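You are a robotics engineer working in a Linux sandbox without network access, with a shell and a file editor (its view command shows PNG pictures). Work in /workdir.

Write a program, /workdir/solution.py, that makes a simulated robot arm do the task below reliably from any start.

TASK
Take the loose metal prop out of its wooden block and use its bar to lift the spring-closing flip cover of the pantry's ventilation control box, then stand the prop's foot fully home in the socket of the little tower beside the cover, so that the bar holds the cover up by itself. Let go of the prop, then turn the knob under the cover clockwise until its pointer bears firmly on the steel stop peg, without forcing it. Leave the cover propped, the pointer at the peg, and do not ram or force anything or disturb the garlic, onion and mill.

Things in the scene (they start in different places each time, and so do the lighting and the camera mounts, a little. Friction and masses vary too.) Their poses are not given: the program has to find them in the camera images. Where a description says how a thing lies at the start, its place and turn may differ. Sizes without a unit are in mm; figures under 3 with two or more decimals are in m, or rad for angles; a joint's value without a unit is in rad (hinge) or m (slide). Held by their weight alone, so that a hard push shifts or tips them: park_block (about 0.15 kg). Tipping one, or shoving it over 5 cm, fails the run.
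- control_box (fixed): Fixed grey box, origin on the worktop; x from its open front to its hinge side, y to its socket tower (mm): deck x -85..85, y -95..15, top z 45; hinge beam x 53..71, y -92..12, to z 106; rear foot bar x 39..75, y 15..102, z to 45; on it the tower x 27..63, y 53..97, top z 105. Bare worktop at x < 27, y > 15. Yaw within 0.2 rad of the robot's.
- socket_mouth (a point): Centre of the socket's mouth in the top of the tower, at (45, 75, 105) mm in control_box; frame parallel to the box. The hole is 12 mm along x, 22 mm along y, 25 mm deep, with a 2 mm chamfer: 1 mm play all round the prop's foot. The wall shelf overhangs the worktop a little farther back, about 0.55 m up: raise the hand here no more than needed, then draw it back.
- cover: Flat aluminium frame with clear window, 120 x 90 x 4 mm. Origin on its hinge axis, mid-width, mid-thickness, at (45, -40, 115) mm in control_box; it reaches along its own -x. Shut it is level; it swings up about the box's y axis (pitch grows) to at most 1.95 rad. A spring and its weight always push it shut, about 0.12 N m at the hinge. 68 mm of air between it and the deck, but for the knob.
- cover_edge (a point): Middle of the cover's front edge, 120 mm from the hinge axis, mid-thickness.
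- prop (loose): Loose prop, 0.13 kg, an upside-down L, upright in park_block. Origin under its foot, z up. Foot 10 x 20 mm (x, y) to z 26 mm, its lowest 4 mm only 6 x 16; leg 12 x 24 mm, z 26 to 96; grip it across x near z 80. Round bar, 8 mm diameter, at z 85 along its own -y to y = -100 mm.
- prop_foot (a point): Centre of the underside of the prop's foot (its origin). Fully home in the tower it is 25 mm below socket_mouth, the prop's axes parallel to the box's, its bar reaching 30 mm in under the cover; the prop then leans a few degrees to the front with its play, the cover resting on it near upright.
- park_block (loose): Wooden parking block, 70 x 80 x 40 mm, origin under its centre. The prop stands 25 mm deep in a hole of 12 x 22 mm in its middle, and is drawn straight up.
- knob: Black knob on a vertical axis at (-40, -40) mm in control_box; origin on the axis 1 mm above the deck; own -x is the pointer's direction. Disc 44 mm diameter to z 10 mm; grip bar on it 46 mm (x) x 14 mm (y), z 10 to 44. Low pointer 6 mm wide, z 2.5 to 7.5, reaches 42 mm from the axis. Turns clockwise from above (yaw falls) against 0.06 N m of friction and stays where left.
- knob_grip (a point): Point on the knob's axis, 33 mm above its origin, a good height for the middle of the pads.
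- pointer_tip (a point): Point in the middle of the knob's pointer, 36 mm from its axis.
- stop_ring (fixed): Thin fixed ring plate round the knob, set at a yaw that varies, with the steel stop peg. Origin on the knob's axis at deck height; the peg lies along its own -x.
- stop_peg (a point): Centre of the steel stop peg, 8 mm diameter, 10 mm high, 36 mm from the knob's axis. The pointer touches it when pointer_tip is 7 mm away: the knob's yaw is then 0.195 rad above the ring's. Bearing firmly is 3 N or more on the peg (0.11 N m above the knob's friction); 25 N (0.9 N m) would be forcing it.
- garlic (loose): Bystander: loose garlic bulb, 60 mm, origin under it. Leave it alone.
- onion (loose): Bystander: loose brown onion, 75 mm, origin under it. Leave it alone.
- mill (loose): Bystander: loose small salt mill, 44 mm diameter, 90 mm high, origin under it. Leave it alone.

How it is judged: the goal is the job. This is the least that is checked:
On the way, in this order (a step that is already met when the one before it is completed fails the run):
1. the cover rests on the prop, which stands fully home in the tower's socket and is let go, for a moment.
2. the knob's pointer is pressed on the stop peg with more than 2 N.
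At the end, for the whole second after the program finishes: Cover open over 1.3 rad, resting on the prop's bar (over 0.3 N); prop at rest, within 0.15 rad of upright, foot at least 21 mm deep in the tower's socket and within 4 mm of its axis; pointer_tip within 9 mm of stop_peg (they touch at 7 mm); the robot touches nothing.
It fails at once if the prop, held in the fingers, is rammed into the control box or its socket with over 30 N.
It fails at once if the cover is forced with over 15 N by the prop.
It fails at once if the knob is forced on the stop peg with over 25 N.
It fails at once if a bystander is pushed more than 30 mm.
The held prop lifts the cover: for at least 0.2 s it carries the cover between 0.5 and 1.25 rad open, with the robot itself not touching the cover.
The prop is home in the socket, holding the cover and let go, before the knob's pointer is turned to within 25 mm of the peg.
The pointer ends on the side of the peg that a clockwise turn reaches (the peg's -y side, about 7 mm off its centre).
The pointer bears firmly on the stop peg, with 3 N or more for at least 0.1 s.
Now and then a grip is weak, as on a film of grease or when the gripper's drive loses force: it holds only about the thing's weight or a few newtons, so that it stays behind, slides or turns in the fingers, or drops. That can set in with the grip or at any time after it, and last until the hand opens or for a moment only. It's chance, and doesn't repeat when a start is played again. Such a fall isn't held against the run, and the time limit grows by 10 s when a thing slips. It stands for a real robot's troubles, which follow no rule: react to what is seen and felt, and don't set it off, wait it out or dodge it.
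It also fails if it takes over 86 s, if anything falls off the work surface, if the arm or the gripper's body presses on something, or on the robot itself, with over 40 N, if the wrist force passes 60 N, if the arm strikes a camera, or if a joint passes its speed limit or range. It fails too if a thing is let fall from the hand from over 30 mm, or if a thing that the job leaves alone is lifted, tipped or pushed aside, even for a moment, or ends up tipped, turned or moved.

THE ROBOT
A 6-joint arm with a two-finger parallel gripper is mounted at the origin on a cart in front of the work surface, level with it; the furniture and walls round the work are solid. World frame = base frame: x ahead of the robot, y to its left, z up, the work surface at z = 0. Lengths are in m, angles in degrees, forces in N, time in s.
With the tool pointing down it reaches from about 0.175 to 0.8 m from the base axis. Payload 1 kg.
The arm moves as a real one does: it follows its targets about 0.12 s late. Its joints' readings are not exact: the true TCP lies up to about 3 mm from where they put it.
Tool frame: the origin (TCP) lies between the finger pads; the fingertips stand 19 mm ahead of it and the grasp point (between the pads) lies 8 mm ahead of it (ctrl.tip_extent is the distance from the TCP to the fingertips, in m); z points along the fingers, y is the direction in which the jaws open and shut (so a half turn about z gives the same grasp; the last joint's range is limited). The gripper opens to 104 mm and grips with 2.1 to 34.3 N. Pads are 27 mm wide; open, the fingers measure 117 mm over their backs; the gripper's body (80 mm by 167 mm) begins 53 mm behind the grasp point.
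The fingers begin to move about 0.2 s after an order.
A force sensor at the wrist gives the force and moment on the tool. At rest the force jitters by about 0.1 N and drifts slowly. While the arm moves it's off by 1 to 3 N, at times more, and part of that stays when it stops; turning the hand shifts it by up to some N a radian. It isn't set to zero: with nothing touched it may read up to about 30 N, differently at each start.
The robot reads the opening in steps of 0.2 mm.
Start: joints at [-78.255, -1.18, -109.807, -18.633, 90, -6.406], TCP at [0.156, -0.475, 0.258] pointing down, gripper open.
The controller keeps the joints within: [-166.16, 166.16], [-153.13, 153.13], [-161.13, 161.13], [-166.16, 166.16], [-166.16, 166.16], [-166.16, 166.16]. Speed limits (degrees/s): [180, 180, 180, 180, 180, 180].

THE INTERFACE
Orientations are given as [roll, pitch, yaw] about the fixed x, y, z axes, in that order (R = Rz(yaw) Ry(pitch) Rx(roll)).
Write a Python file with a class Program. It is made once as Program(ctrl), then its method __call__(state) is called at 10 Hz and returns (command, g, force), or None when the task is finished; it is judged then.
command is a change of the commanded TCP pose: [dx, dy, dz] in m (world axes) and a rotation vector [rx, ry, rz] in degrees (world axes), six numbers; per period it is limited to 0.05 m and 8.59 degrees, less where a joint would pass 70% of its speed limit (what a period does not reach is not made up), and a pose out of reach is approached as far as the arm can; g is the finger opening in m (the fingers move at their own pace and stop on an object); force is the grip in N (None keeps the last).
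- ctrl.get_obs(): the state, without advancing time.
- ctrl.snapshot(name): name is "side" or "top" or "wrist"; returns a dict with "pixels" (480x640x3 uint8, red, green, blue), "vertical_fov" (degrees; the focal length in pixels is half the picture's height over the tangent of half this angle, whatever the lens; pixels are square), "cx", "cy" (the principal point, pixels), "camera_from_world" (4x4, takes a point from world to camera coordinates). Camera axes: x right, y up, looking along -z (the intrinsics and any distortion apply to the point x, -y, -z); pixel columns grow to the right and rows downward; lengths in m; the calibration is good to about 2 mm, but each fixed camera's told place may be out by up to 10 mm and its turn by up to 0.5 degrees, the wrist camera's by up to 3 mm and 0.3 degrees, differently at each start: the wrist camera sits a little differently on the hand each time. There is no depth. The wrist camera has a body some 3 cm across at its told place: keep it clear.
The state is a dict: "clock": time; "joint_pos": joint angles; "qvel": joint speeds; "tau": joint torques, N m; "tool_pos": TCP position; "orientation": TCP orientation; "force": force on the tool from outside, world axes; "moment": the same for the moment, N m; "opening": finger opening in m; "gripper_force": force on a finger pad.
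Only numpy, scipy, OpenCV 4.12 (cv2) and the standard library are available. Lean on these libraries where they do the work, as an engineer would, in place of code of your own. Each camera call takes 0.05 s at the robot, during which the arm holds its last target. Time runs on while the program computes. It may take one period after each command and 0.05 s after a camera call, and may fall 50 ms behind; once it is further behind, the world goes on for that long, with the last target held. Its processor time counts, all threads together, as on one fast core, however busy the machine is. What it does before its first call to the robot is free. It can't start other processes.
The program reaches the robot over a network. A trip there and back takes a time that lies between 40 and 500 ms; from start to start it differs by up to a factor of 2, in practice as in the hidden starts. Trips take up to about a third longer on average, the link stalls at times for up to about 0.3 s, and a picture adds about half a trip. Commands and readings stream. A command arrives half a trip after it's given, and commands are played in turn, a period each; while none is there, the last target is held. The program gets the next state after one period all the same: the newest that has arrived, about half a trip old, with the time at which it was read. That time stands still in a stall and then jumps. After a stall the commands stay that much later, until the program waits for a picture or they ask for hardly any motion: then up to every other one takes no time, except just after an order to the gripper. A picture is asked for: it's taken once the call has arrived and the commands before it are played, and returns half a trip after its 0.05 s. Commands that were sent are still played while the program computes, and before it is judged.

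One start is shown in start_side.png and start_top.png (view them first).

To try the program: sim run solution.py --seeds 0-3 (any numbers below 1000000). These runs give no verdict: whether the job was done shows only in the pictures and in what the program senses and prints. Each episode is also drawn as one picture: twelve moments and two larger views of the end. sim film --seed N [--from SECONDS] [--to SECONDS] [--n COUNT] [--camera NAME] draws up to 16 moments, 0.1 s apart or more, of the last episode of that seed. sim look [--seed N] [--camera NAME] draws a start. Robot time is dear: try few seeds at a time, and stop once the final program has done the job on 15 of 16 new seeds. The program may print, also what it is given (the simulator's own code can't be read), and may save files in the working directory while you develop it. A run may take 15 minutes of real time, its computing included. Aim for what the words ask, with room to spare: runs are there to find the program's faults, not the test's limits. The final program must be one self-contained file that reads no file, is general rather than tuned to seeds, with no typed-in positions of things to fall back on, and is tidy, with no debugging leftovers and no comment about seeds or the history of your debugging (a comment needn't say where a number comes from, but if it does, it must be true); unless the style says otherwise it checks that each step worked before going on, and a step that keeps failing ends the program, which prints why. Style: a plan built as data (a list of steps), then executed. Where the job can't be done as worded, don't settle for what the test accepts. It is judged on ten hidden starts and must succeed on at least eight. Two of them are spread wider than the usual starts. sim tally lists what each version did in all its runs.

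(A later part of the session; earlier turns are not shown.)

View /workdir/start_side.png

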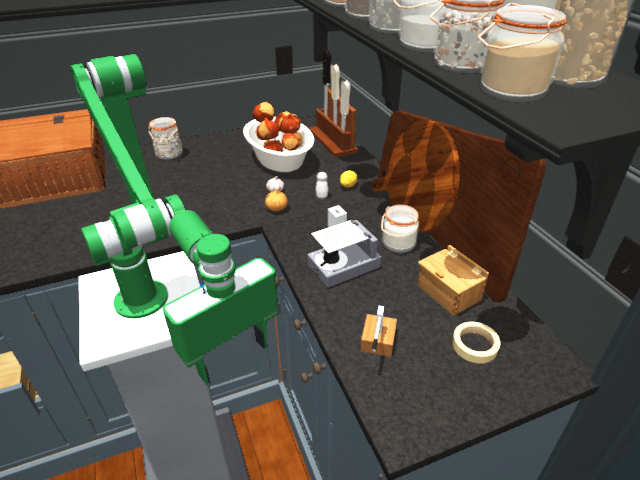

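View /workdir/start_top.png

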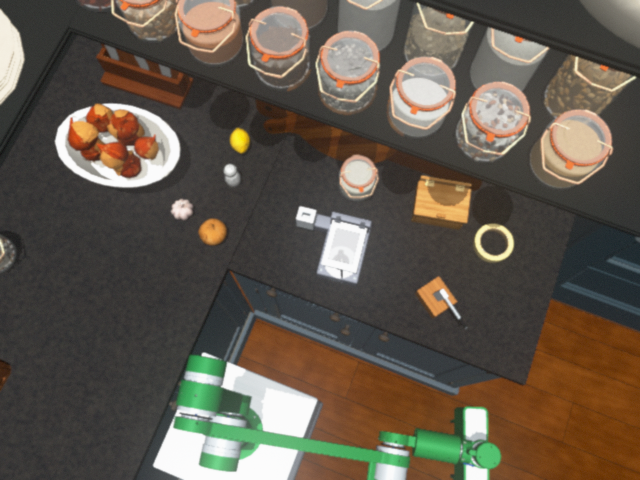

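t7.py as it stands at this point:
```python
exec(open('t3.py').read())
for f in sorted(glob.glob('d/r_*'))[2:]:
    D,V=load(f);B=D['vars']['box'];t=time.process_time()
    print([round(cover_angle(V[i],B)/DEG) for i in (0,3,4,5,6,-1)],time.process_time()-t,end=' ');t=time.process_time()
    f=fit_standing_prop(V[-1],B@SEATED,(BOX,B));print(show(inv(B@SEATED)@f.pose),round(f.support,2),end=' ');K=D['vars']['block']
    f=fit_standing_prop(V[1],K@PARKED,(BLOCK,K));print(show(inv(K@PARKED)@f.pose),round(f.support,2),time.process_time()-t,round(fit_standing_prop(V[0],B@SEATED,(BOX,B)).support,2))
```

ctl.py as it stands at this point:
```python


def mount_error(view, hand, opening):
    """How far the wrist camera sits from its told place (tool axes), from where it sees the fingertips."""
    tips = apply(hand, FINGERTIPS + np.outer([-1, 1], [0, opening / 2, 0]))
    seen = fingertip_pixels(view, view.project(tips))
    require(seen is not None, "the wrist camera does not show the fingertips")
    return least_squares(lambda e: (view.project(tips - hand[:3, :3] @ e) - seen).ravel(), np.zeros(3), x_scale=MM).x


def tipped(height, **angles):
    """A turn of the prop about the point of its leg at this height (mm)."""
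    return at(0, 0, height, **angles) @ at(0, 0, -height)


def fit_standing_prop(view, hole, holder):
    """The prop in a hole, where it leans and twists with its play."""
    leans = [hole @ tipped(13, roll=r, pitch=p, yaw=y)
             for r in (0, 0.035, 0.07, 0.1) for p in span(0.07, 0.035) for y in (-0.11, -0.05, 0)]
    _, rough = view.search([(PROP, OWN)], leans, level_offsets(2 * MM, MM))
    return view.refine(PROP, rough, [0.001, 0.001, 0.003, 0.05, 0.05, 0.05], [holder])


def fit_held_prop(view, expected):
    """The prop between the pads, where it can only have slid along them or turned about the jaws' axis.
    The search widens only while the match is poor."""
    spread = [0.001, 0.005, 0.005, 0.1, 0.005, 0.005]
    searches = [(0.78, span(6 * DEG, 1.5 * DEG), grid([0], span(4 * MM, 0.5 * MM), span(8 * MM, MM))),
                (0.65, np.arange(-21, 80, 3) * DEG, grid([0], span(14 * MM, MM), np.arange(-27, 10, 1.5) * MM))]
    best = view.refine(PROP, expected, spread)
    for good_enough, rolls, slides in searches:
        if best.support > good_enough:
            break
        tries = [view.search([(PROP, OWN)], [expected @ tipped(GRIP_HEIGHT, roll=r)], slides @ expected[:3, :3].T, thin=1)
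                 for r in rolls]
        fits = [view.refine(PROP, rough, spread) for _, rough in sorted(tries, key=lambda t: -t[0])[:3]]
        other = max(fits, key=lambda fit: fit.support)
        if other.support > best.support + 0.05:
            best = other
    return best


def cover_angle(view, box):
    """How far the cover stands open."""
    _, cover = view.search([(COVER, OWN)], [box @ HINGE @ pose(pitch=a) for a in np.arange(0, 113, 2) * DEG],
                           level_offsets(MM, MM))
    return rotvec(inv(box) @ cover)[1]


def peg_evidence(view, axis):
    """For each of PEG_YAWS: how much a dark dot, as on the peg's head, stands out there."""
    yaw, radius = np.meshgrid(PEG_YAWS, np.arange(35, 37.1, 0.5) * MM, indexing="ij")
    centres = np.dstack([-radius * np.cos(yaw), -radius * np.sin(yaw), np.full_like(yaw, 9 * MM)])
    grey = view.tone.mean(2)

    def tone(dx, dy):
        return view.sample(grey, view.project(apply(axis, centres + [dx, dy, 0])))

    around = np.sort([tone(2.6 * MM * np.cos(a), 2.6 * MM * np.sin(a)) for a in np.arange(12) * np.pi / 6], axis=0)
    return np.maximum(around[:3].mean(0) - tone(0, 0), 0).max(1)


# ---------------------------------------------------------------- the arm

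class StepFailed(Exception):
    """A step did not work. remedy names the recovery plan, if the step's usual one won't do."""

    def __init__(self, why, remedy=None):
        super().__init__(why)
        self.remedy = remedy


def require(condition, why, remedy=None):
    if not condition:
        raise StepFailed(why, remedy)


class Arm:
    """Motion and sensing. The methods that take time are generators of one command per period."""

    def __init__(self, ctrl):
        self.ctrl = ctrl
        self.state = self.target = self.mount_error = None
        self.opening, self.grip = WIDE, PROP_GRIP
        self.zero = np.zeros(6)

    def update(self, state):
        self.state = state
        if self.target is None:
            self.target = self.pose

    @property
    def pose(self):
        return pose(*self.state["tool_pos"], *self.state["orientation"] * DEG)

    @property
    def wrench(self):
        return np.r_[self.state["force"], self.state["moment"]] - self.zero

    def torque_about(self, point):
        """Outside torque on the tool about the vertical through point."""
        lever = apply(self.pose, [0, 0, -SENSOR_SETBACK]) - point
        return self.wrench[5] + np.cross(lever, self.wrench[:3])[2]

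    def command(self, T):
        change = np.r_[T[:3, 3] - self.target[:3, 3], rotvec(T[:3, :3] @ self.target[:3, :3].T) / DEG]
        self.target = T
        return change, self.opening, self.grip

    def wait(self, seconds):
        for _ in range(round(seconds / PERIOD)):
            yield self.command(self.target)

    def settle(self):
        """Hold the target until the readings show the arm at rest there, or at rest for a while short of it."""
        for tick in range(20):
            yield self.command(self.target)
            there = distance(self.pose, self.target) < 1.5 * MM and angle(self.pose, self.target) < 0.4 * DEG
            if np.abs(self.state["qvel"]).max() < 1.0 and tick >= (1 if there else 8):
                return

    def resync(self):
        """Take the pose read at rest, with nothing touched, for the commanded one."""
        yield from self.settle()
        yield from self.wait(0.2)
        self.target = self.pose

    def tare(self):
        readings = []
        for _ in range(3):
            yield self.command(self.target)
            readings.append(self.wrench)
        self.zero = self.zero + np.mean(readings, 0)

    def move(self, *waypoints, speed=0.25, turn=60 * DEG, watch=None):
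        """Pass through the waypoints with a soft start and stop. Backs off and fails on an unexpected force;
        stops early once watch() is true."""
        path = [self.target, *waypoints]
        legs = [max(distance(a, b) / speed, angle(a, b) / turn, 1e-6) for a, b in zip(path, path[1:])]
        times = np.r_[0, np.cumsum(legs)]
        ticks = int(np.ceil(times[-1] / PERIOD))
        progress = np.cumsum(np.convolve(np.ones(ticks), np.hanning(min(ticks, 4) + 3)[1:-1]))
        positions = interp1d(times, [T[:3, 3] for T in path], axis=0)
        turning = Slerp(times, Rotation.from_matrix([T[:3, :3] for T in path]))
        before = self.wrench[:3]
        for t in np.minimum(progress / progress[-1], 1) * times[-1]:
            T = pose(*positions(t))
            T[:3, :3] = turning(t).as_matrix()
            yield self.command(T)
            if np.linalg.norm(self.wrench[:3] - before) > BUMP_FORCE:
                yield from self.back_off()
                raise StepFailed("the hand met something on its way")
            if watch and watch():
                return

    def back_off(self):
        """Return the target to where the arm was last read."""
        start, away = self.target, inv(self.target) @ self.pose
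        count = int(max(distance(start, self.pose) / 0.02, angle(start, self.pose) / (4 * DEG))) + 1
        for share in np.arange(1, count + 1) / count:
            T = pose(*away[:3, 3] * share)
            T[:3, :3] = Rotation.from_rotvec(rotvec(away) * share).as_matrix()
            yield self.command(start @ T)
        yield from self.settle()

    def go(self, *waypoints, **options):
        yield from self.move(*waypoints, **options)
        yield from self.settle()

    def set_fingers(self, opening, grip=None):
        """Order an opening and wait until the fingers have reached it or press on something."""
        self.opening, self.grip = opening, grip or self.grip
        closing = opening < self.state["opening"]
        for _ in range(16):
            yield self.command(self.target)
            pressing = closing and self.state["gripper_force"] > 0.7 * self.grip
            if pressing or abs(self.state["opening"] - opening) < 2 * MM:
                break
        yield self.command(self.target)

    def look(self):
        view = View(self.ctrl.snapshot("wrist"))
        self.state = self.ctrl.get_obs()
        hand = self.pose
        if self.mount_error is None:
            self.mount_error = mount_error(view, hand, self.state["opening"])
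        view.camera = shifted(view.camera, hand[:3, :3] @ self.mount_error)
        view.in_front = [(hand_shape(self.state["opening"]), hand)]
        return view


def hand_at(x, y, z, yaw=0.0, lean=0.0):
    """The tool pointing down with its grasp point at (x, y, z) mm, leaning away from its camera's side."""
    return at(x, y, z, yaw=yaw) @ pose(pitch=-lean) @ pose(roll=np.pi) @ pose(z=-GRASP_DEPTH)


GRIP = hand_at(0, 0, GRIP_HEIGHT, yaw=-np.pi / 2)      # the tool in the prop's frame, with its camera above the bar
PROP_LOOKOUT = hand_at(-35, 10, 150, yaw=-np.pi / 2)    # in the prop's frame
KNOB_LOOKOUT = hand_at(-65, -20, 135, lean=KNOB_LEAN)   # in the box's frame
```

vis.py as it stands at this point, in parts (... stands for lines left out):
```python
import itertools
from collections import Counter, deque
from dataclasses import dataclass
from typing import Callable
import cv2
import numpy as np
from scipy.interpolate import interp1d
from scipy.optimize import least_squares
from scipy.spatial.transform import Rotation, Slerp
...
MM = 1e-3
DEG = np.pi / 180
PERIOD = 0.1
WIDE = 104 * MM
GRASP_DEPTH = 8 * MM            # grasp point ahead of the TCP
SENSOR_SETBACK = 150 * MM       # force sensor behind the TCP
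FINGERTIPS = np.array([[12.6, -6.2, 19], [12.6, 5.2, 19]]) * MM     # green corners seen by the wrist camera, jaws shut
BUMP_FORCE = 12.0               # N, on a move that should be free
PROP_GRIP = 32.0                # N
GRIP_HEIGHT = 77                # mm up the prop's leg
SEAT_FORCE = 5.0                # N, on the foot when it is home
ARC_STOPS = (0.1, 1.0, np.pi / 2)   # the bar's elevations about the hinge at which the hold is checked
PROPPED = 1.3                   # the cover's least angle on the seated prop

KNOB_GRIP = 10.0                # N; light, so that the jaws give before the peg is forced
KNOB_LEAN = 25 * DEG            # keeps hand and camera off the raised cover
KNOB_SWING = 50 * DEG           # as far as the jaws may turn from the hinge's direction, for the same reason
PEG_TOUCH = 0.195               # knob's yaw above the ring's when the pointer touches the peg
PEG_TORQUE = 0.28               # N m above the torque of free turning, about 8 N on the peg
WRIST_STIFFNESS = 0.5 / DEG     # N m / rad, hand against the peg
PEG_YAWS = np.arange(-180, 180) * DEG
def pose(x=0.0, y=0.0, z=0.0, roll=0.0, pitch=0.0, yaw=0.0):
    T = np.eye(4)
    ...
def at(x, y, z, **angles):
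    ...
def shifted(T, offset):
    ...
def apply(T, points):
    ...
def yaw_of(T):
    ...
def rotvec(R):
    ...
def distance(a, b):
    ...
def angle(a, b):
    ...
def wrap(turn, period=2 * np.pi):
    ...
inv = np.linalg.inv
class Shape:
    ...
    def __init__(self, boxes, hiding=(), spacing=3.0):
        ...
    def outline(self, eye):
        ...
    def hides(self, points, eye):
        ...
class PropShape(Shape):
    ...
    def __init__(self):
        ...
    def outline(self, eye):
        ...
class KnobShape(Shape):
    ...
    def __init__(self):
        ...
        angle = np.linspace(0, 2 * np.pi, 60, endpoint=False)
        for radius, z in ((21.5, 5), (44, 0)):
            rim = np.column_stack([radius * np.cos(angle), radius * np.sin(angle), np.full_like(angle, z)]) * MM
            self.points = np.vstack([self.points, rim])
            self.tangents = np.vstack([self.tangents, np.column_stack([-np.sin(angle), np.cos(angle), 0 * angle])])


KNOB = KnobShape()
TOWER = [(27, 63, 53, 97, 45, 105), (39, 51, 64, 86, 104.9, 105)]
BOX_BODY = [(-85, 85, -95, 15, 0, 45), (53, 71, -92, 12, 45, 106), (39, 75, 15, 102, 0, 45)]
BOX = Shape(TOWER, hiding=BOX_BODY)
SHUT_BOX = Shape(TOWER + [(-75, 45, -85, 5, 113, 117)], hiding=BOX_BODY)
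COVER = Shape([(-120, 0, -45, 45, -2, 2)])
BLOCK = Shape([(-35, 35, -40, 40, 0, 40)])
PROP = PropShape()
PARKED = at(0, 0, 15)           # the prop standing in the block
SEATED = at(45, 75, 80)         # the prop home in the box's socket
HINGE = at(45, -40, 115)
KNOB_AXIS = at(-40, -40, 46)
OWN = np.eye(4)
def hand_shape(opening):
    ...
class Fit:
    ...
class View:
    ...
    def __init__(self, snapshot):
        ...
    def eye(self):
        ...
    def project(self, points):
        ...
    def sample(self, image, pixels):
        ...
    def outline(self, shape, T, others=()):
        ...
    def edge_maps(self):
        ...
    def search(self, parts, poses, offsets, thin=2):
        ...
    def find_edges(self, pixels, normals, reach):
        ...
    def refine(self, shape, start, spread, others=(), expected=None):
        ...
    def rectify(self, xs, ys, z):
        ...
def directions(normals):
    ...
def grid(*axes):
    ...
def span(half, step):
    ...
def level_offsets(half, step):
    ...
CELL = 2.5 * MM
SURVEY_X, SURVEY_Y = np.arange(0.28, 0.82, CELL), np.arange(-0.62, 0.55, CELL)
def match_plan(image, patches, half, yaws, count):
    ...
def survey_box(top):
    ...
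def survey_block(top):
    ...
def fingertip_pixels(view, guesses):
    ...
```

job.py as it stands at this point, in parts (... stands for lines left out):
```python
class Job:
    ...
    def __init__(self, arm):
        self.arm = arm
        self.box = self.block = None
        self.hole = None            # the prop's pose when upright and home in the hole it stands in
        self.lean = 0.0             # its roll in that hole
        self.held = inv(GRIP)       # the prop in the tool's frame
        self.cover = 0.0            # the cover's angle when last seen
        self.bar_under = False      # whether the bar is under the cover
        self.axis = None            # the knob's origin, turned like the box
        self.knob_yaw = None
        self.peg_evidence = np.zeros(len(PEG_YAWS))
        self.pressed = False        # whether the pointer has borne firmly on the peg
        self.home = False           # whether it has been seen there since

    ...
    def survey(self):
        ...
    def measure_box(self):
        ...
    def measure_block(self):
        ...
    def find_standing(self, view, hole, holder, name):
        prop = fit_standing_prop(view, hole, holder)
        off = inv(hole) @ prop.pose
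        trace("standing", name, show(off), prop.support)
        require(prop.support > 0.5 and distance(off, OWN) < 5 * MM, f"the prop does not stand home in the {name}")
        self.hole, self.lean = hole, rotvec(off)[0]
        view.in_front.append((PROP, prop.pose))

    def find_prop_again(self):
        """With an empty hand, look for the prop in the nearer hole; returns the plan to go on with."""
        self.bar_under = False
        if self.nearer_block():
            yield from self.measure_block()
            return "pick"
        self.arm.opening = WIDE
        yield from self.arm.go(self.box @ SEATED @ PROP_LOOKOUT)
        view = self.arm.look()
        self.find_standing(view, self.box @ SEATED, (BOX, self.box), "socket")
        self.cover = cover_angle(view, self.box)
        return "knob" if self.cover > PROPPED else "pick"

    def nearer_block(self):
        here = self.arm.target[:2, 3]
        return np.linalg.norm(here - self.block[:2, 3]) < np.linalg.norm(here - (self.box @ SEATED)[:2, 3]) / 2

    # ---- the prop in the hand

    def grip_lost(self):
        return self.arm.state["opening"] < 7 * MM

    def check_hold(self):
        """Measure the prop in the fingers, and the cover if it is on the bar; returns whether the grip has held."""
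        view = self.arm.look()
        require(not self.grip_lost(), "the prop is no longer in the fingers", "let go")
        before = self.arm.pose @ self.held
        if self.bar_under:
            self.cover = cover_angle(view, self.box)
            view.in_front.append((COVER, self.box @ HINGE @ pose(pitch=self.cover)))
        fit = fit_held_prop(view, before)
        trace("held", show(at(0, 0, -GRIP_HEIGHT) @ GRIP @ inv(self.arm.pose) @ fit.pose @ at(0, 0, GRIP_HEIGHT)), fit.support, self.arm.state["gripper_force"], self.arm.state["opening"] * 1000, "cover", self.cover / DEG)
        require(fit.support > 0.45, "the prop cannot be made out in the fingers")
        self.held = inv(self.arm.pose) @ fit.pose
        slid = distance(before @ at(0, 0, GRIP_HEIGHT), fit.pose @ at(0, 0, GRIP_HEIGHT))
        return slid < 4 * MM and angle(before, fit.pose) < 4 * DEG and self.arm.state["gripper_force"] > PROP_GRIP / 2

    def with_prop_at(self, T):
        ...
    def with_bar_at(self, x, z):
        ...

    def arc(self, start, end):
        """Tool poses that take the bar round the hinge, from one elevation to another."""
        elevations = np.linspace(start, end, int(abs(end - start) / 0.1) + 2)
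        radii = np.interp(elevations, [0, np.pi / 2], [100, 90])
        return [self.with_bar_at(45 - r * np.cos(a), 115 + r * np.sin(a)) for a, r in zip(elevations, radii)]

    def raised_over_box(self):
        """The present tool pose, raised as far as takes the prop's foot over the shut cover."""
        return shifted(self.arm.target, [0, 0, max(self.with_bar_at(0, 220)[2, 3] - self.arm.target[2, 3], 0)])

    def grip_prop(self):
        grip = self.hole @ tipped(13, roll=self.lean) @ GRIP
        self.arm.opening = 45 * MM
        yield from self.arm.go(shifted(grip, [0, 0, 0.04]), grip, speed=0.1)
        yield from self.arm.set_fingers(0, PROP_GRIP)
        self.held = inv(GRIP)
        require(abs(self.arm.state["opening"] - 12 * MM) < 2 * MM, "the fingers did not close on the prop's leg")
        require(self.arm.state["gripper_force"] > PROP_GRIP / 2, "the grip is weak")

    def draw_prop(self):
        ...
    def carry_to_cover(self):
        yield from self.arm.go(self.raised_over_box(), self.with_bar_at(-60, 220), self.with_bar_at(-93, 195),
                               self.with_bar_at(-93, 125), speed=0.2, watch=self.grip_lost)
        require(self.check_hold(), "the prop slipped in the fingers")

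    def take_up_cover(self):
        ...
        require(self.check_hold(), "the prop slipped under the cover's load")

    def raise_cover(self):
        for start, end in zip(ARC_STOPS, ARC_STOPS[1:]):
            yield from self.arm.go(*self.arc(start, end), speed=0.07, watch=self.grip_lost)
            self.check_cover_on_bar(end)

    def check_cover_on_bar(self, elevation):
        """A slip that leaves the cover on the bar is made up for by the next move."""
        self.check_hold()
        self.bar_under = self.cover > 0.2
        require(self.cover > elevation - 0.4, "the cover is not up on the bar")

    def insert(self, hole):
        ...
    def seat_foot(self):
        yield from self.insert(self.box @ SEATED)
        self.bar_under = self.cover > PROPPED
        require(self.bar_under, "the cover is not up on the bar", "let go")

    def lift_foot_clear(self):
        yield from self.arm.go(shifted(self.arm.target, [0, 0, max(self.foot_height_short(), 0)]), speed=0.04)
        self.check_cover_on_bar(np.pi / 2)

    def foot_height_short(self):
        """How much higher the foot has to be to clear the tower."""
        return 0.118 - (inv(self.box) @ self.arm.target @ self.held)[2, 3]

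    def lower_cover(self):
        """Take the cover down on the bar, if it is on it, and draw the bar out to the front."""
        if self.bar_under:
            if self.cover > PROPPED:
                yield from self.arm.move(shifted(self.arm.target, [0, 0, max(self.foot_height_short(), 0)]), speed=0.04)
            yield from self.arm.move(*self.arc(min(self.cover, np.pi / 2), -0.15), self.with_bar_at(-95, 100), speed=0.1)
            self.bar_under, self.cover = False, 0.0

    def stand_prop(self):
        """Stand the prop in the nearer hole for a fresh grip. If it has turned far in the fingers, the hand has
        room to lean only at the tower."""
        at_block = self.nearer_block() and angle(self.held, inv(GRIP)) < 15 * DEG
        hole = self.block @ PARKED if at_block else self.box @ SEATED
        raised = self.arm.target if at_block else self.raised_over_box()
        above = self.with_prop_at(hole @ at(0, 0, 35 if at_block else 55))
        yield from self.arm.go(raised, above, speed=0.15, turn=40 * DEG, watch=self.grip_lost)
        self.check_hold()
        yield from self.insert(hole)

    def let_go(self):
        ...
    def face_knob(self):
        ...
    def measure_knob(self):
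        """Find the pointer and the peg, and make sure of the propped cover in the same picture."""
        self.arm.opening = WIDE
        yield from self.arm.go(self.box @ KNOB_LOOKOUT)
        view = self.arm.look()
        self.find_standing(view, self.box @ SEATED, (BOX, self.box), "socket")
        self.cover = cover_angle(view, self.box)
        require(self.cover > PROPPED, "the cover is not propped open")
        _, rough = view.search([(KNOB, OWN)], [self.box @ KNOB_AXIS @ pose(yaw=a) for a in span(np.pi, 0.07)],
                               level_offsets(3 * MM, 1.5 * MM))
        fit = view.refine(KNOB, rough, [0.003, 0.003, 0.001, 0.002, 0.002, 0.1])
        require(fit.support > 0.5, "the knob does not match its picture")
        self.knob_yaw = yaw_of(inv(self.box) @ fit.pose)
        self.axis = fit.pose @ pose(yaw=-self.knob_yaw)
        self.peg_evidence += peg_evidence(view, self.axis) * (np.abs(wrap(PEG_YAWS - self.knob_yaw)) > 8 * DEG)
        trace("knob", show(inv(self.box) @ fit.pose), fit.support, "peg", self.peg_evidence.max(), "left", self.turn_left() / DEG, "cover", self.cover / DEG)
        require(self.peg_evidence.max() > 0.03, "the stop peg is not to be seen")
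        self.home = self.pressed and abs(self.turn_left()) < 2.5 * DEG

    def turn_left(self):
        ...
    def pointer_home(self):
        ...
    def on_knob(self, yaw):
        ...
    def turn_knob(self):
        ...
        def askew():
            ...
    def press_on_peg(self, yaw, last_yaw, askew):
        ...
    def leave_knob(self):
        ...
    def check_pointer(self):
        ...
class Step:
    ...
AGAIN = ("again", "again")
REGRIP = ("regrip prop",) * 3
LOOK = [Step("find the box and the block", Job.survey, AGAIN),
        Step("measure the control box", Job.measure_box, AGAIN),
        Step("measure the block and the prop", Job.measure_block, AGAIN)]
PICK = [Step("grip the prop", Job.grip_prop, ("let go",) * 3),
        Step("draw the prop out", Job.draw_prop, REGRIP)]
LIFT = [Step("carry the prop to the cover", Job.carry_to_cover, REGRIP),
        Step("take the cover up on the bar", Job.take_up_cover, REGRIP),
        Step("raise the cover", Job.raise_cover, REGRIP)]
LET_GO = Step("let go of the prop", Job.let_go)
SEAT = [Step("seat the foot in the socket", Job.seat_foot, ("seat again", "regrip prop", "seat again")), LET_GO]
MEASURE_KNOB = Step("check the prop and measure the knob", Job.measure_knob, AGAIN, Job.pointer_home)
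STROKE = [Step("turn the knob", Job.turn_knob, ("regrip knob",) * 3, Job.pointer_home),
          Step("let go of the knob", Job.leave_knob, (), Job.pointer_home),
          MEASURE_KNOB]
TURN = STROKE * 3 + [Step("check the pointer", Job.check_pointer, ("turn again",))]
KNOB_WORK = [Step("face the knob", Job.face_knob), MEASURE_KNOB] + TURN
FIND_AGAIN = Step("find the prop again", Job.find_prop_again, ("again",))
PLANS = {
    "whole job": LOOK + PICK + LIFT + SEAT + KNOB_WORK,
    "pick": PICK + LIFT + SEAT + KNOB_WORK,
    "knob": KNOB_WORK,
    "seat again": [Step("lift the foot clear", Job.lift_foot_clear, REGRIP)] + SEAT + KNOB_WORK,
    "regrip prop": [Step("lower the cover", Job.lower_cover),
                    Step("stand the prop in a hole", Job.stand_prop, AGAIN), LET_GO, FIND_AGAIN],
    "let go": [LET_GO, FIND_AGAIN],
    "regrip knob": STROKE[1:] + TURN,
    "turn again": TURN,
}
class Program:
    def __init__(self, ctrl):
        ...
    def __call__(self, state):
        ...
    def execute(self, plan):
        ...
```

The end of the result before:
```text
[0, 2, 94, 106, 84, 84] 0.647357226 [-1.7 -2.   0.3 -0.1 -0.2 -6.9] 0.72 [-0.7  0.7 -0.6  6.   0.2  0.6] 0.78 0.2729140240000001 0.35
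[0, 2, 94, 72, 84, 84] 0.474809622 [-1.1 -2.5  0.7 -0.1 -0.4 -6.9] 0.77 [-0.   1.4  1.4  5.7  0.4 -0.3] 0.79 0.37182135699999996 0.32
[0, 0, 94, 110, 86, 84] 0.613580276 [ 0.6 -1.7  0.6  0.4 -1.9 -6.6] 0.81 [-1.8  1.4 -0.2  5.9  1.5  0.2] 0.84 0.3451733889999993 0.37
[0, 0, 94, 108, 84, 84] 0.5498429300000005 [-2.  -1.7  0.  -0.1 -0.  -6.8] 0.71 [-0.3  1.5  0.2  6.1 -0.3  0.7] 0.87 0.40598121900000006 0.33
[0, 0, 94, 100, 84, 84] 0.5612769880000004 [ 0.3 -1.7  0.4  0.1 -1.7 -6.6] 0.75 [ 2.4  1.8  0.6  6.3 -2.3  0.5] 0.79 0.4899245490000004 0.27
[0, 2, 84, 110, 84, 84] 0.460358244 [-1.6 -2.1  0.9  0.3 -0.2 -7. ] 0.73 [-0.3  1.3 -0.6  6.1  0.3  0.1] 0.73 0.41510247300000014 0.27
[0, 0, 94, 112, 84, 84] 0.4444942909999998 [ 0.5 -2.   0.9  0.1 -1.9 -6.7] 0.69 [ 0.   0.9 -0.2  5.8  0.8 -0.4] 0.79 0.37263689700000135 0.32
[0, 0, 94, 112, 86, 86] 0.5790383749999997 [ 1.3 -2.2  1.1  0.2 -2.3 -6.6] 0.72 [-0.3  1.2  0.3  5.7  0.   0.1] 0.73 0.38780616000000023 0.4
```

```bash
cd /workdir; python3 - <<'E'
import re
s=open('ctl.py').read()
a=s.index('def cover_angle');b=s.index('def peg_evidence')
s=s[:a]+'''def cover_angle(box, prop):
    """How far the cover stands open if it rests on the bar of the prop at this pose."""
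    x, _, z = apply(inv(box @ HINGE) @ prop, np.array([0, -85, 85]) * MM)
    return max(np.arctan2(z, -x) + np.arctan2(6 * MM, np.hypot(x, z)), 0)


def shut_support(view, box):
    return view.refine(COVER, box @ HINGE, [MM, MM, 0.5 * MM, 0.002, 0.002, 0.002]).support


'''+s[b:]
open('ctl.py','w').write(s)
E
cat > t7.py <<'E'
exec(open('t3.py').read())
for f in sorted(glob.glob('d/r_*')):
    D,V=load(f);B=D['vars'].get('box',at(516.4,-42.1,.1,yaw=-10.25*DEG))
    print([round(shut_support(v,B),2) for v in V])
E
python3 t7.py
```

```text
[0.94, 0.0, 0.0, 0.77, 0.36, 0.28, 0.87, 0.92, 0.89]
[0.93, 0.0, 0.0, 0.79, 0.66, 0.25, 0.18, 0.15, 0.39, 0.43, 0.42, 0.42]
[0.95, 0.0, 0.0, 0.9, 0.26, 0.09, 0.4, 0.38, 0.31, 0.34]
[0.93, 0.0, 0.0, 0.8, 0.22, 0.12, 0.44, 0.44, 0.44, 0.43]
[0.92, 0.0, 0.0, 0.85, 0.27, 0.11, 0.29, 0.28, 0.25, 0.22]
[0.86, 0.0, 0.0, 0.61, 0.33, 0.25, 0.3, 0.31, 0.24, 0.27]
[0.94, 0.0, 0.0, 0.84, 0.3, 0.18, 0.43, 0.4, 0.42, 0.44]
[0.92, 0.0, 0.0, 0.85, 0.41, 0.22, 0.44, 0.47, 0.45, 0.46]
[0.94, 0.0, 0.0, 0.87, 0.3, 0.2, 0.32, 0.29, 0.26, 0.31]
[0.93, 0.0, 0.0, 0.81, 0.39, 0.28, 0.33, 0.32, 0.32, 0.31]
```

```bash
cd /workdir; python3 - <<'E'
s=open('vis.py').read()
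s=s.replace("KNOB = KnobShape()\n",'''class CoverShape(Shape):
    """The cover; only the edges away from the hinge are looked for, as the others hardly move with it."""

    def __init__(self):
        super().__init__([(-120, 0, -45, 45, -2, 2)])
        outer = self.points[:, 0] < -50 * MM
        self.points, self.tangents = self.points[outer], self.tangents[outer]


KNOB = KnobShape()
''').replace("COVER = Shape([(-120, 0, -45, 45, -2, 2)])","COVER = CoverShape()")
open('vis.py','w').write(s)
E
python3 t7.py
```

```text
[1.0, 0.0, 0.0, 0.73, 0.28, 0.21, 0.93, 0.98, 0.94]
[1.0, 0.0, 0.0, 0.79, 0.78, 0.16, 0.23, 0.24, 0.21, 0.56, 0.53, 0.52]
[1.0, 0.0, 0.0, 0.89, 0.07, 0.15, 0.57, 0.53, 0.55, 0.54]
[1.0, 0.0, 0.0, 0.62, 0.06, 0.09, 0.5, 0.47, 0.51, 0.44]
[1.0, 0.0, 0.0, 0.84, 0.15, 0.14, 0.29, 0.33, 0.3, 0.19]
[0.93, 0.0, 0.0, 0.7, 0.18, 0.28, 0.54, 0.59, 0.51, 0.28]
[1.0, 0.0, 0.0, 0.85, 0.22, 0.32, 0.62, 0.59, 0.56, 0.58]
[1.0, 0.0, 0.0, 0.86, 0.37, 0.34, 0.38, 0.46, 0.48, 0.27]
[1.0, 0.0, 0.0, 0.86, 0.11, 0.19, 0.28, 0.52, 0.52, 0.51]
[1.0, 0.0, 0.0, 0.8, 0.32, 0.33, 0.54, 0.53, 0.52, 0.48]
```

```bash
cd /workdir; python3 - <<'E'
s=open('vis.py').read()
a=s.index('class CoverShape');b=s.index('KNOB = KnobShape()')
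s=s[:a]+s[b:]
s=s.replace("COVER = CoverShape()","COVER = Shape([], hiding=[(-120, 0, -45, 45, -2, 2)])")
open('vis.py','w').write(s)
s=open('ctl.py').read()
a=s.index('def shut_support');b=s.index('def peg_evidence')
s=s[:a]+'''def cover_is_shut(view, box):
    """The knob is black in plain view and pale behind the shut cover's window."""
    pixels = view.project(apply(box @ KNOB_AXIS, grid(span(12, 4), span(12, 4), [10]) * MM))
    grey = np.median(view.sample(view.rgb, pixels[None]))
    trace("knob grey", grey)
    return grey > 120


'''+s[b:]
open('ctl.py','w').write(s)
s=open('job.py').read()
s=s.replace('''        self.cover = cover_angle(view, self.box)
        return "knob" if self.cover > PROPPED else "pick"''','''        return "pick" if cover_is_shut(view, self.box) else "knob"''')
s=s.replace('''        if self.bar_under:
            self.cover = cover_angle(view, self.box)
            view.in_front.append((COVER, self.box @ HINGE @ pose(pitch=self.cover)))
''','''        if self.bar_under and self.cover > 0.8 and cover_is_shut(view, self.box):
            self.bar_under = False
        view.in_front.append((COVER, self.box @ HINGE @ pose(pitch=self.cover)))
''')
s=s.replace('''        self.cover = 0.0            # the cover's angle when last seen
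''','')
s=s.replace('''    def grip_lost(self):''','''    @property
    def cover(self):
        return cover_angle(self.box, self.arm.target @ self.held) if self.bar_under else 0.0

    def grip_lost(self):''')
s=s.replace('''Measure the prop in the fingers, and the cover if it is on the bar; returns''','''Measure the prop in the fingers and see if the cover has come off the bar; returns''')
s=s.replace('''        if self.bar_under and self.cover > 0.8''','''        if self.cover > 0.8''')
s=s.replace("self.check_cover_on_bar(end)","self.check_cover_on_bar()").replace("self.check_cover_on_bar(np.pi / 2)","self.check_cover_on_bar()").replace("def check_cover_on_bar(self, elevation):","def check_cover_on_bar(self):")
s=s.replace('''        self.bar_under = self.cover > 0.2
        require(self.cover > elevation - 0.4, "the''','''        require(self.bar_under, "the''')
s=s.replace('''        self.bar_under = self.cover > PROPPED
        require(self.bar_under,''','''        require(self.bar_under,''')
s=s.replace("self.bar_under, self.cover = False, 0.0","self.bar_under = False")
s=s.replace('''        self.cover = cover_angle(view, self.box)
        require(self.cover > PROPPED, "the cover is not propped open")''','''        require(not cover_is_shut(view, self.box), "the cover is not propped open")''').replace(', "cover", self.cover / DEG)\n        require(self.peg',')\n        require(self.peg')
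s=s.replace("prop.support > 0.5 and","prop.support > 0.52 and")
s=s.replace('''        yield from self.arm.go(shifted(self.arm.target, [0, 0, max(self.foot_height_short(), 0)]), speed=0.04)
''','''        yield from self.arm.go(self.with_foot_above(120), speed=0.04)
''')
a=s.index('    def foot_height_short');b=s.index('    def lower_cover')
s=s[:a]+s[b:]
s=s.replace('''            if self.cover > PROPPED:
                yield from self.arm.move(shifted(self.arm.target, [0, 0, max(self.foot_height_short(), 0)]), speed=0.04)''','''            if self.cover > ARC_STOPS[1]:
                yield from self.arm.move(self.with_foot_above(120), speed=0.04)''')
a=s.index('    def raised_over_box');b=s.index('    def grip_prop')
s=s[:a]+'''    def with_foot_above(self, height):
        """The present tool pose, raised if need be until the prop's foot is at this height (mm)."""
        foot = (self.arm.target @ self.held)[2, 3] - self.box[2, 3]
        return shifted(self.arm.target, [0, 0, max(height * MM - foot, 0)])

'''+s[b:]
s=s.replace("self.raised_over_box()","self.with_foot_above(135)")
open('job.py','w').write(s)
s=open('vis.py').read()
s=s.replace("PROPPED = 1.3                   # the cover's least angle on the seated prop\n","")
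open('vis.py','w').write(s)
E
cat > t7.py <<'E'
exec(open('t3.py').read())
def trace(a,b): print(int(b),end=' ')
for f in sorted(glob.glob('d/r_*')):
    D,V=load(f);B=D['vars'].get('box',at(516.4,-42.1,.1,yaw=-10.25*DEG))
    [cover_is_shut(v,B) for v in V[:1]+V[4:]];print()
E
python3 t7.py
sh mk.sh "(12,99,2.1,0)" f1.py; sh mk.sh "(18.3,99,2.1,0)" f2.py;  sh mk.sh "(9.3,0.5,2.1,0.0135)" f3.py
sim run f1.py --seeds 9 > o1 & sim run f2.py --seeds 10 > o2 & sim run f3.py --seeds 11 > o3; wait; cat o1 o2 o3
```

```text
226 56 51 227 235 219 
226 233 54 51 50 56 63 62 62 
236 137 148 109 111 114 113 
236 45 51 85 83 65 66 
189 88 82 109 108 109 108 
233 95 80 110 109 113 110 
208 38 37 67 64 67 53 
206 78 54 86 86 90 85 
201 75 56 97 100 102 98 
196 68 55 75 74 73 76 
seed 9: ran (70.13 s, 3.27 s of it while the program computed)
  peaks (forces smoothed over 0.04 s; joint_speed as a share of its limit): {'wrist_N': 8.68, 'joint_speed': 0.42}
  printed:
    LOG /workdir/d/r_1799221638968.pkl
    0.0 survey 0.62 0.518
    4.0 box [ 568.6 -102.4    0.2    0.    -0.     5.4] 0.881 [-0.203 -0.639  1.084]
    6.0 block [ 558.7 -375.1    1.1    0.    -0.   -44.8] 0.753
    6.0 standing block [ 0.1  1.2 -0.8  6.  -0.   0.3] 0.736
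    10.7 held [ 0.2  0.1 -0.1  0.3  0.   0.1] 0.779 32.0 11.808 cover 0.0
    14.5 held [0.1 0.6 0.3 1.  0.  0.3] 0.724 2.1 11.972 cover 0.0
    14.5 s, carry the prop to the cover: the prop slipped in the fingers
    17.1 held [-0.1  0.2  0.2  1.  -0.1  0.2] 0.697 2.1 11.972 cover 0.0
    21.8 inserted 0.36 -1.735 [0. 0.] [-0.594  0.315  6.013 -0.011  0.142  0.002]
    23.1 held [-0.   0.5  1.1  1.  -0.   0.3] 0.642 2.096 11.972 cover 0.0
    23.1 seated [-1.244  0.53   0.062] [ 0.145 -0.21   0.469 -0.015 -0.049  0.009]
    26.6 standing socket [ 0.2  1.2  1.   5.6 -0.1  0. ] 0.774
    26.6 knob grey 232.0
    31.1 held [ 0.1  0.7  0.5  0.6 -0.   0.1] 0.722 32.0 11.808 cover 0.0
    33.4 held [0.2 0.7 0.7 0.5 0.  0.3] 0.703 32.0 11.808 cover 0.0
    35.5 held [ 0.2  1.1 -0.6  0.3  0.1  0.2] 0.701 32.0 11.808 cover 9.185
    37.7 knob grey 73.0
    37.7 held [ 0.3  1.4 -1.1  0.3  0.1  0.2] 0.674 32.0 11.808 cover 60.962
    39.3 knob grey 69.0
    39.3 held [0.  0.7 0.6 0.6 0.1 0.2] 0.655 32.0 11.808 cover 93.814
    43.5 inserted 0.15 -2.032 [0. 0.] [-3.857  0.771  6.015  0.192  0.925 -0.068]
    44.1 knob grey 60.0
    44.1 held [ 0.1  0.7  0.6  0.5 -0.   0.1] 0.615 32.004 11.808 cover 96.782
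    44.1 seated [0.981 0.055 0.084] [ 0.676  0.391  3.903  0.05  -0.129 -0.062]
    49.2 standing socket [-1.8 -2.   0.1 -0.  -0.  -7. ] 0.68
    49.2 knob grey 96.0
    49.2 knob [-39.5 -40.4  45.8   0.    0.   36.9] 0.71 peg 0.176 left 90.749
    58.5 standing socket [ 0.5 -1.8  0.2  0.2 -1.6 -6.7] 0.711
    58.5 knob grey 96.0
    58.5 knob [-39.6 -40.4  45.7  -0.    0.  -42. ] 0.709 peg 0.353 left 11.873
    65.5 press -0.73 0.55 45.92
    68.5 standing socket [-1.8 -1.8  0.1  0.1  0.  -7. ] 0.7
    68.5 knob grey 96.0
    68.5 knob [-39.6 -40.3  45.6  -0.    0.  -54.1] 0.705 peg 0.529 left -0.266
    Done: the cover is propped and the pointer is at the peg.
seed 9 drawn, picture: /workdir/pics/film_18_9.png
1 run
seed 10: ran (74.88 s, 2.48 s of it while the program computed)
  peaks (forces smoothed over 0.04 s; joint_speed as a share of its limit): {'wrist_N': 9.94, 'joint_speed': 0.55}
  printed:
    LOG /workdir/d/r_1799221638701.pkl
    0.0 survey 0.597 0.508
    3.9 box [521.7 -41.8   0.3   0.   -0.   -7.5] 0.923 [ 1.545  2.542 -1.282]
    6.3 block [ 483.3 -353.8    1.4    0.    -0.   -23. ] 0.987
    6.3 standing block [ 2.6  1.3  0.4  5.7 -2.  -0.2] 0.667
    10.7 held [-0.1  0.1 -0.   0.6  0.   0.1] 0.768 31.973 11.808 cover 0.0
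    14.8 held [-0.1  0.2  0.2  0.7  0.   0.1] 0.815 31.973 11.808 cover 0.0
    16.9 held [-0.   0.3 -0.5  0.6  0.1  0.1] 0.85 31.973 11.808 cover 9.185
    19.4 knob grey 199.0
    19.4 held [ 0.3  5.6 -7.4 51.9  0.   0.2] 0.813 2.1 11.972 cover 0.0
    19.4 s, raise the cover: the cover is not up on the bar
    21.9 held [ 0.1  6.2 -7.4 51.8 -0.   0.2] 0.798 2.1 11.972 cover 0.0
    26.7 inserted -1.688 -3.75 [0. 0.] [-0.394  0.445  5.015 -0.635  0.2   -0.094]
    28.0 held [ 0.2  4.3 -6.3 52.  -0.   0.2] 0.762 2.094 12.136 cover 0.0
    28.0 seated [-1.267 -0.218 -0.845] [ 0.343 -0.605  1.635 -0.283 -0.058  0.075]
    32.2 standing socket [ 1.1  1.6  1.8  5.9 -1.5 -0.2] 0.782
    32.2 knob grey 204.0
    36.8 held [-0.1  0.5  1.2  0.3 -0.   0.1] 0.775 31.907 11.808 cover 0.0
    39.1 held [0.  0.3 1.3 0.1 0.1 0.1] 0.824 31.907 11.808 cover 0.0
    41.1 held [-0.1  0.6  0.6  0.2  0.1  0.2] 0.826 31.906 11.808 cover 9.185
    43.2 knob grey 61.0
    43.2 held [-0.1  0.8  0.5  0.1  0.2  0.1] 0.846 31.91 11.808 cover 60.962
    44.8 knob grey 62.0
    44.8 held [-0.2  0.5  1.2  0.2  0.1  0.2] 0.77 31.911 11.808 cover 93.814
    48.7 inserted 0.643 -1.518 [0. 0.] [-4.033 -0.472  5.973  0.008  0.899 -0.06 ]
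    49.3 knob grey 45.0
    49.3 held [-0.2  0.5  1.2  0.2  0.1  0.1] 0.64 31.918 11.808 cover 96.718
    49.3 seated [0.612 0.097 0.62 ] [-0.392 -0.195  4.48   0.02   0.017 -0.058]
    54.6 standing socket [ 0.  -1.   0.1 -0.3 -1.3 -7.2] 0.699
    54.6 knob grey 70.0
    54.6 knob [-40.2 -40.7  45.4   0.    0.   27.8] 0.766 peg 0.133 left 84.632
    63.4 standing socket [ 0.  -1.   0.3 -0.2 -1.4 -7.3] 0.705
    63.4 knob grey 81.0
    63.4 knob [-40.2 -40.5  45.5   0.   -0.  -42.1] 0.75 peg 0.262 left 13.7
    70.2 press -0.412 0.43 45.92
    73.1 standing socket [ 0.  -1.1  0.2 -0.3 -1.4 -7.2] 0.704
    73.1 knob grey 73.0
    73.1 knob [-40.2 -40.4  45.5  -0.   -0.  -55.7] 0.709 peg 0.389 left 0.123
    Done: the cover is propped and the pointer is at the peg.
seed 10 drawn, picture: /workdir/pics/film_19_10.png
1 run
seed 11: ran (64.74 s, 2.06 s of it while the program computed)
  peaks (forces smoothed over 0.04 s; joint_speed as a share of its limit): {'wrist_N': 7.55, 'joint_speed': 0.59}
  printed:
    LOG /workdir/d/r_1799221638648.pkl
    0.0 survey 0.574 0.532
    4.2 box [497.1 -19.5  -0.2   0.   -0.  -10. ] 0.89 [ 2.254 -0.447 -0.845]
    6.6 block [ 479.5 -397.2    1.1    0.     0.     7.9] 0.969
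    6.6 standing block [ 1.1  1.1 -0.6  5.7  0.2 -0.4] 0.718
    11.2 held [  0.3  -7.6 -10.4   6.3   0.    0.1] 0.793 31.981 11.808 cover 0.0
    11.2 s, draw the prop out: the prop slipped in the fingers
    12.4 held [  0.3  -7.7 -10.4   6.2   0.    0.2] 0.792 31.981 11.808 cover 0.0
    16.3 inserted -0.31 -2.488 [0. 0.] [-0.981  0.884  5.424  0.202  0.287 -0.027]
    16.9 held [  0.3  -7.8 -10.3   6.3   0.    0.3] 0.81 31.985 11.808 cover 0.0
    16.9 seated [ 0.216 -0.458 -0.188] [ 0.869 -0.72   4.476 -0.285 -0.228  0.015]
    20.0 block [ 480.1 -397.8    2.2    0.     0.     8.1] 0.944
    20.0 standing block [ 1.6  1.4 -0.9  5.8 -1.5 -0.3] 0.866
    24.5 held [ 0.2  0.3 -0.9  0.6  0.1 -0. ] 0.814 31.997 11.808 cover 0.0
    28.8 held [ 0.3  0.1 -0.7  0.5  0.2  0. ] 0.848 31.997 11.808 cover 0.0
    30.9 held [ 0.2  0.3 -1.2  0.7  0.3  0.1] 0.828 31.997 11.808 cover 9.185
    32.9 knob grey 33.0
    32.9 held [ 0.2  0.4 -1.3  0.7  0.3  0. ] 0.85 31.997 11.808 cover 60.962
    34.4 knob grey 39.0
    34.4 held [ 0.2  0.4 -1.2  0.9  0.2 -0. ] 0.827 31.997 11.808 cover 93.814
    38.2 inserted 0.499 -1.671 [-0.013  0.   ] [-2.794  0.655  6.329  0.214  0.571 -0.073]
    38.8 knob grey 39.0
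    38.8 held [ 0.3  0.3 -0.6  0.7  0.1 -0. ] 0.786 32.003 11.808 cover 96.721
    38.8 seated [ 0.27  -0.123  1.158] [ 0.475  1.257  4.589  0.298 -0.205 -0.062]
    43.9 standing socket [ 0.8 -1.9  0.8  0.4 -1.7 -6.8] 0.715
    43.9 knob grey 46.0
    43.9 knob [-39.4 -40.8  45.5  -0.   -0.   15.5] 0.805 peg 0.096 left 87.295
    52.6 standing socket [ 0.8 -1.9  0.7  0.3 -1.8 -6.8] 0.683
    52.6 knob grey 46.0
    52.6 knob [-39.4 -40.8  45.6  -0.   -0.  -42.6] 0.775 peg 0.194 left 29.257
    60.6 press -1.312 0.346 46.084
    63.0 standing socket [-1.5 -2.   0.1  0.1  0.  -6.9] 0.685
    63.0 knob grey 45.0
    63.0 knob [-39.3 -40.7  45.5  -0.   -0.  -72.1] 0.9 peg 0.3 left -0.231
    Done: the cover is propped and the pointer is at the peg.
seed 11 drawn, picture: /workdir/pics/film_20_11.png
1 run
```

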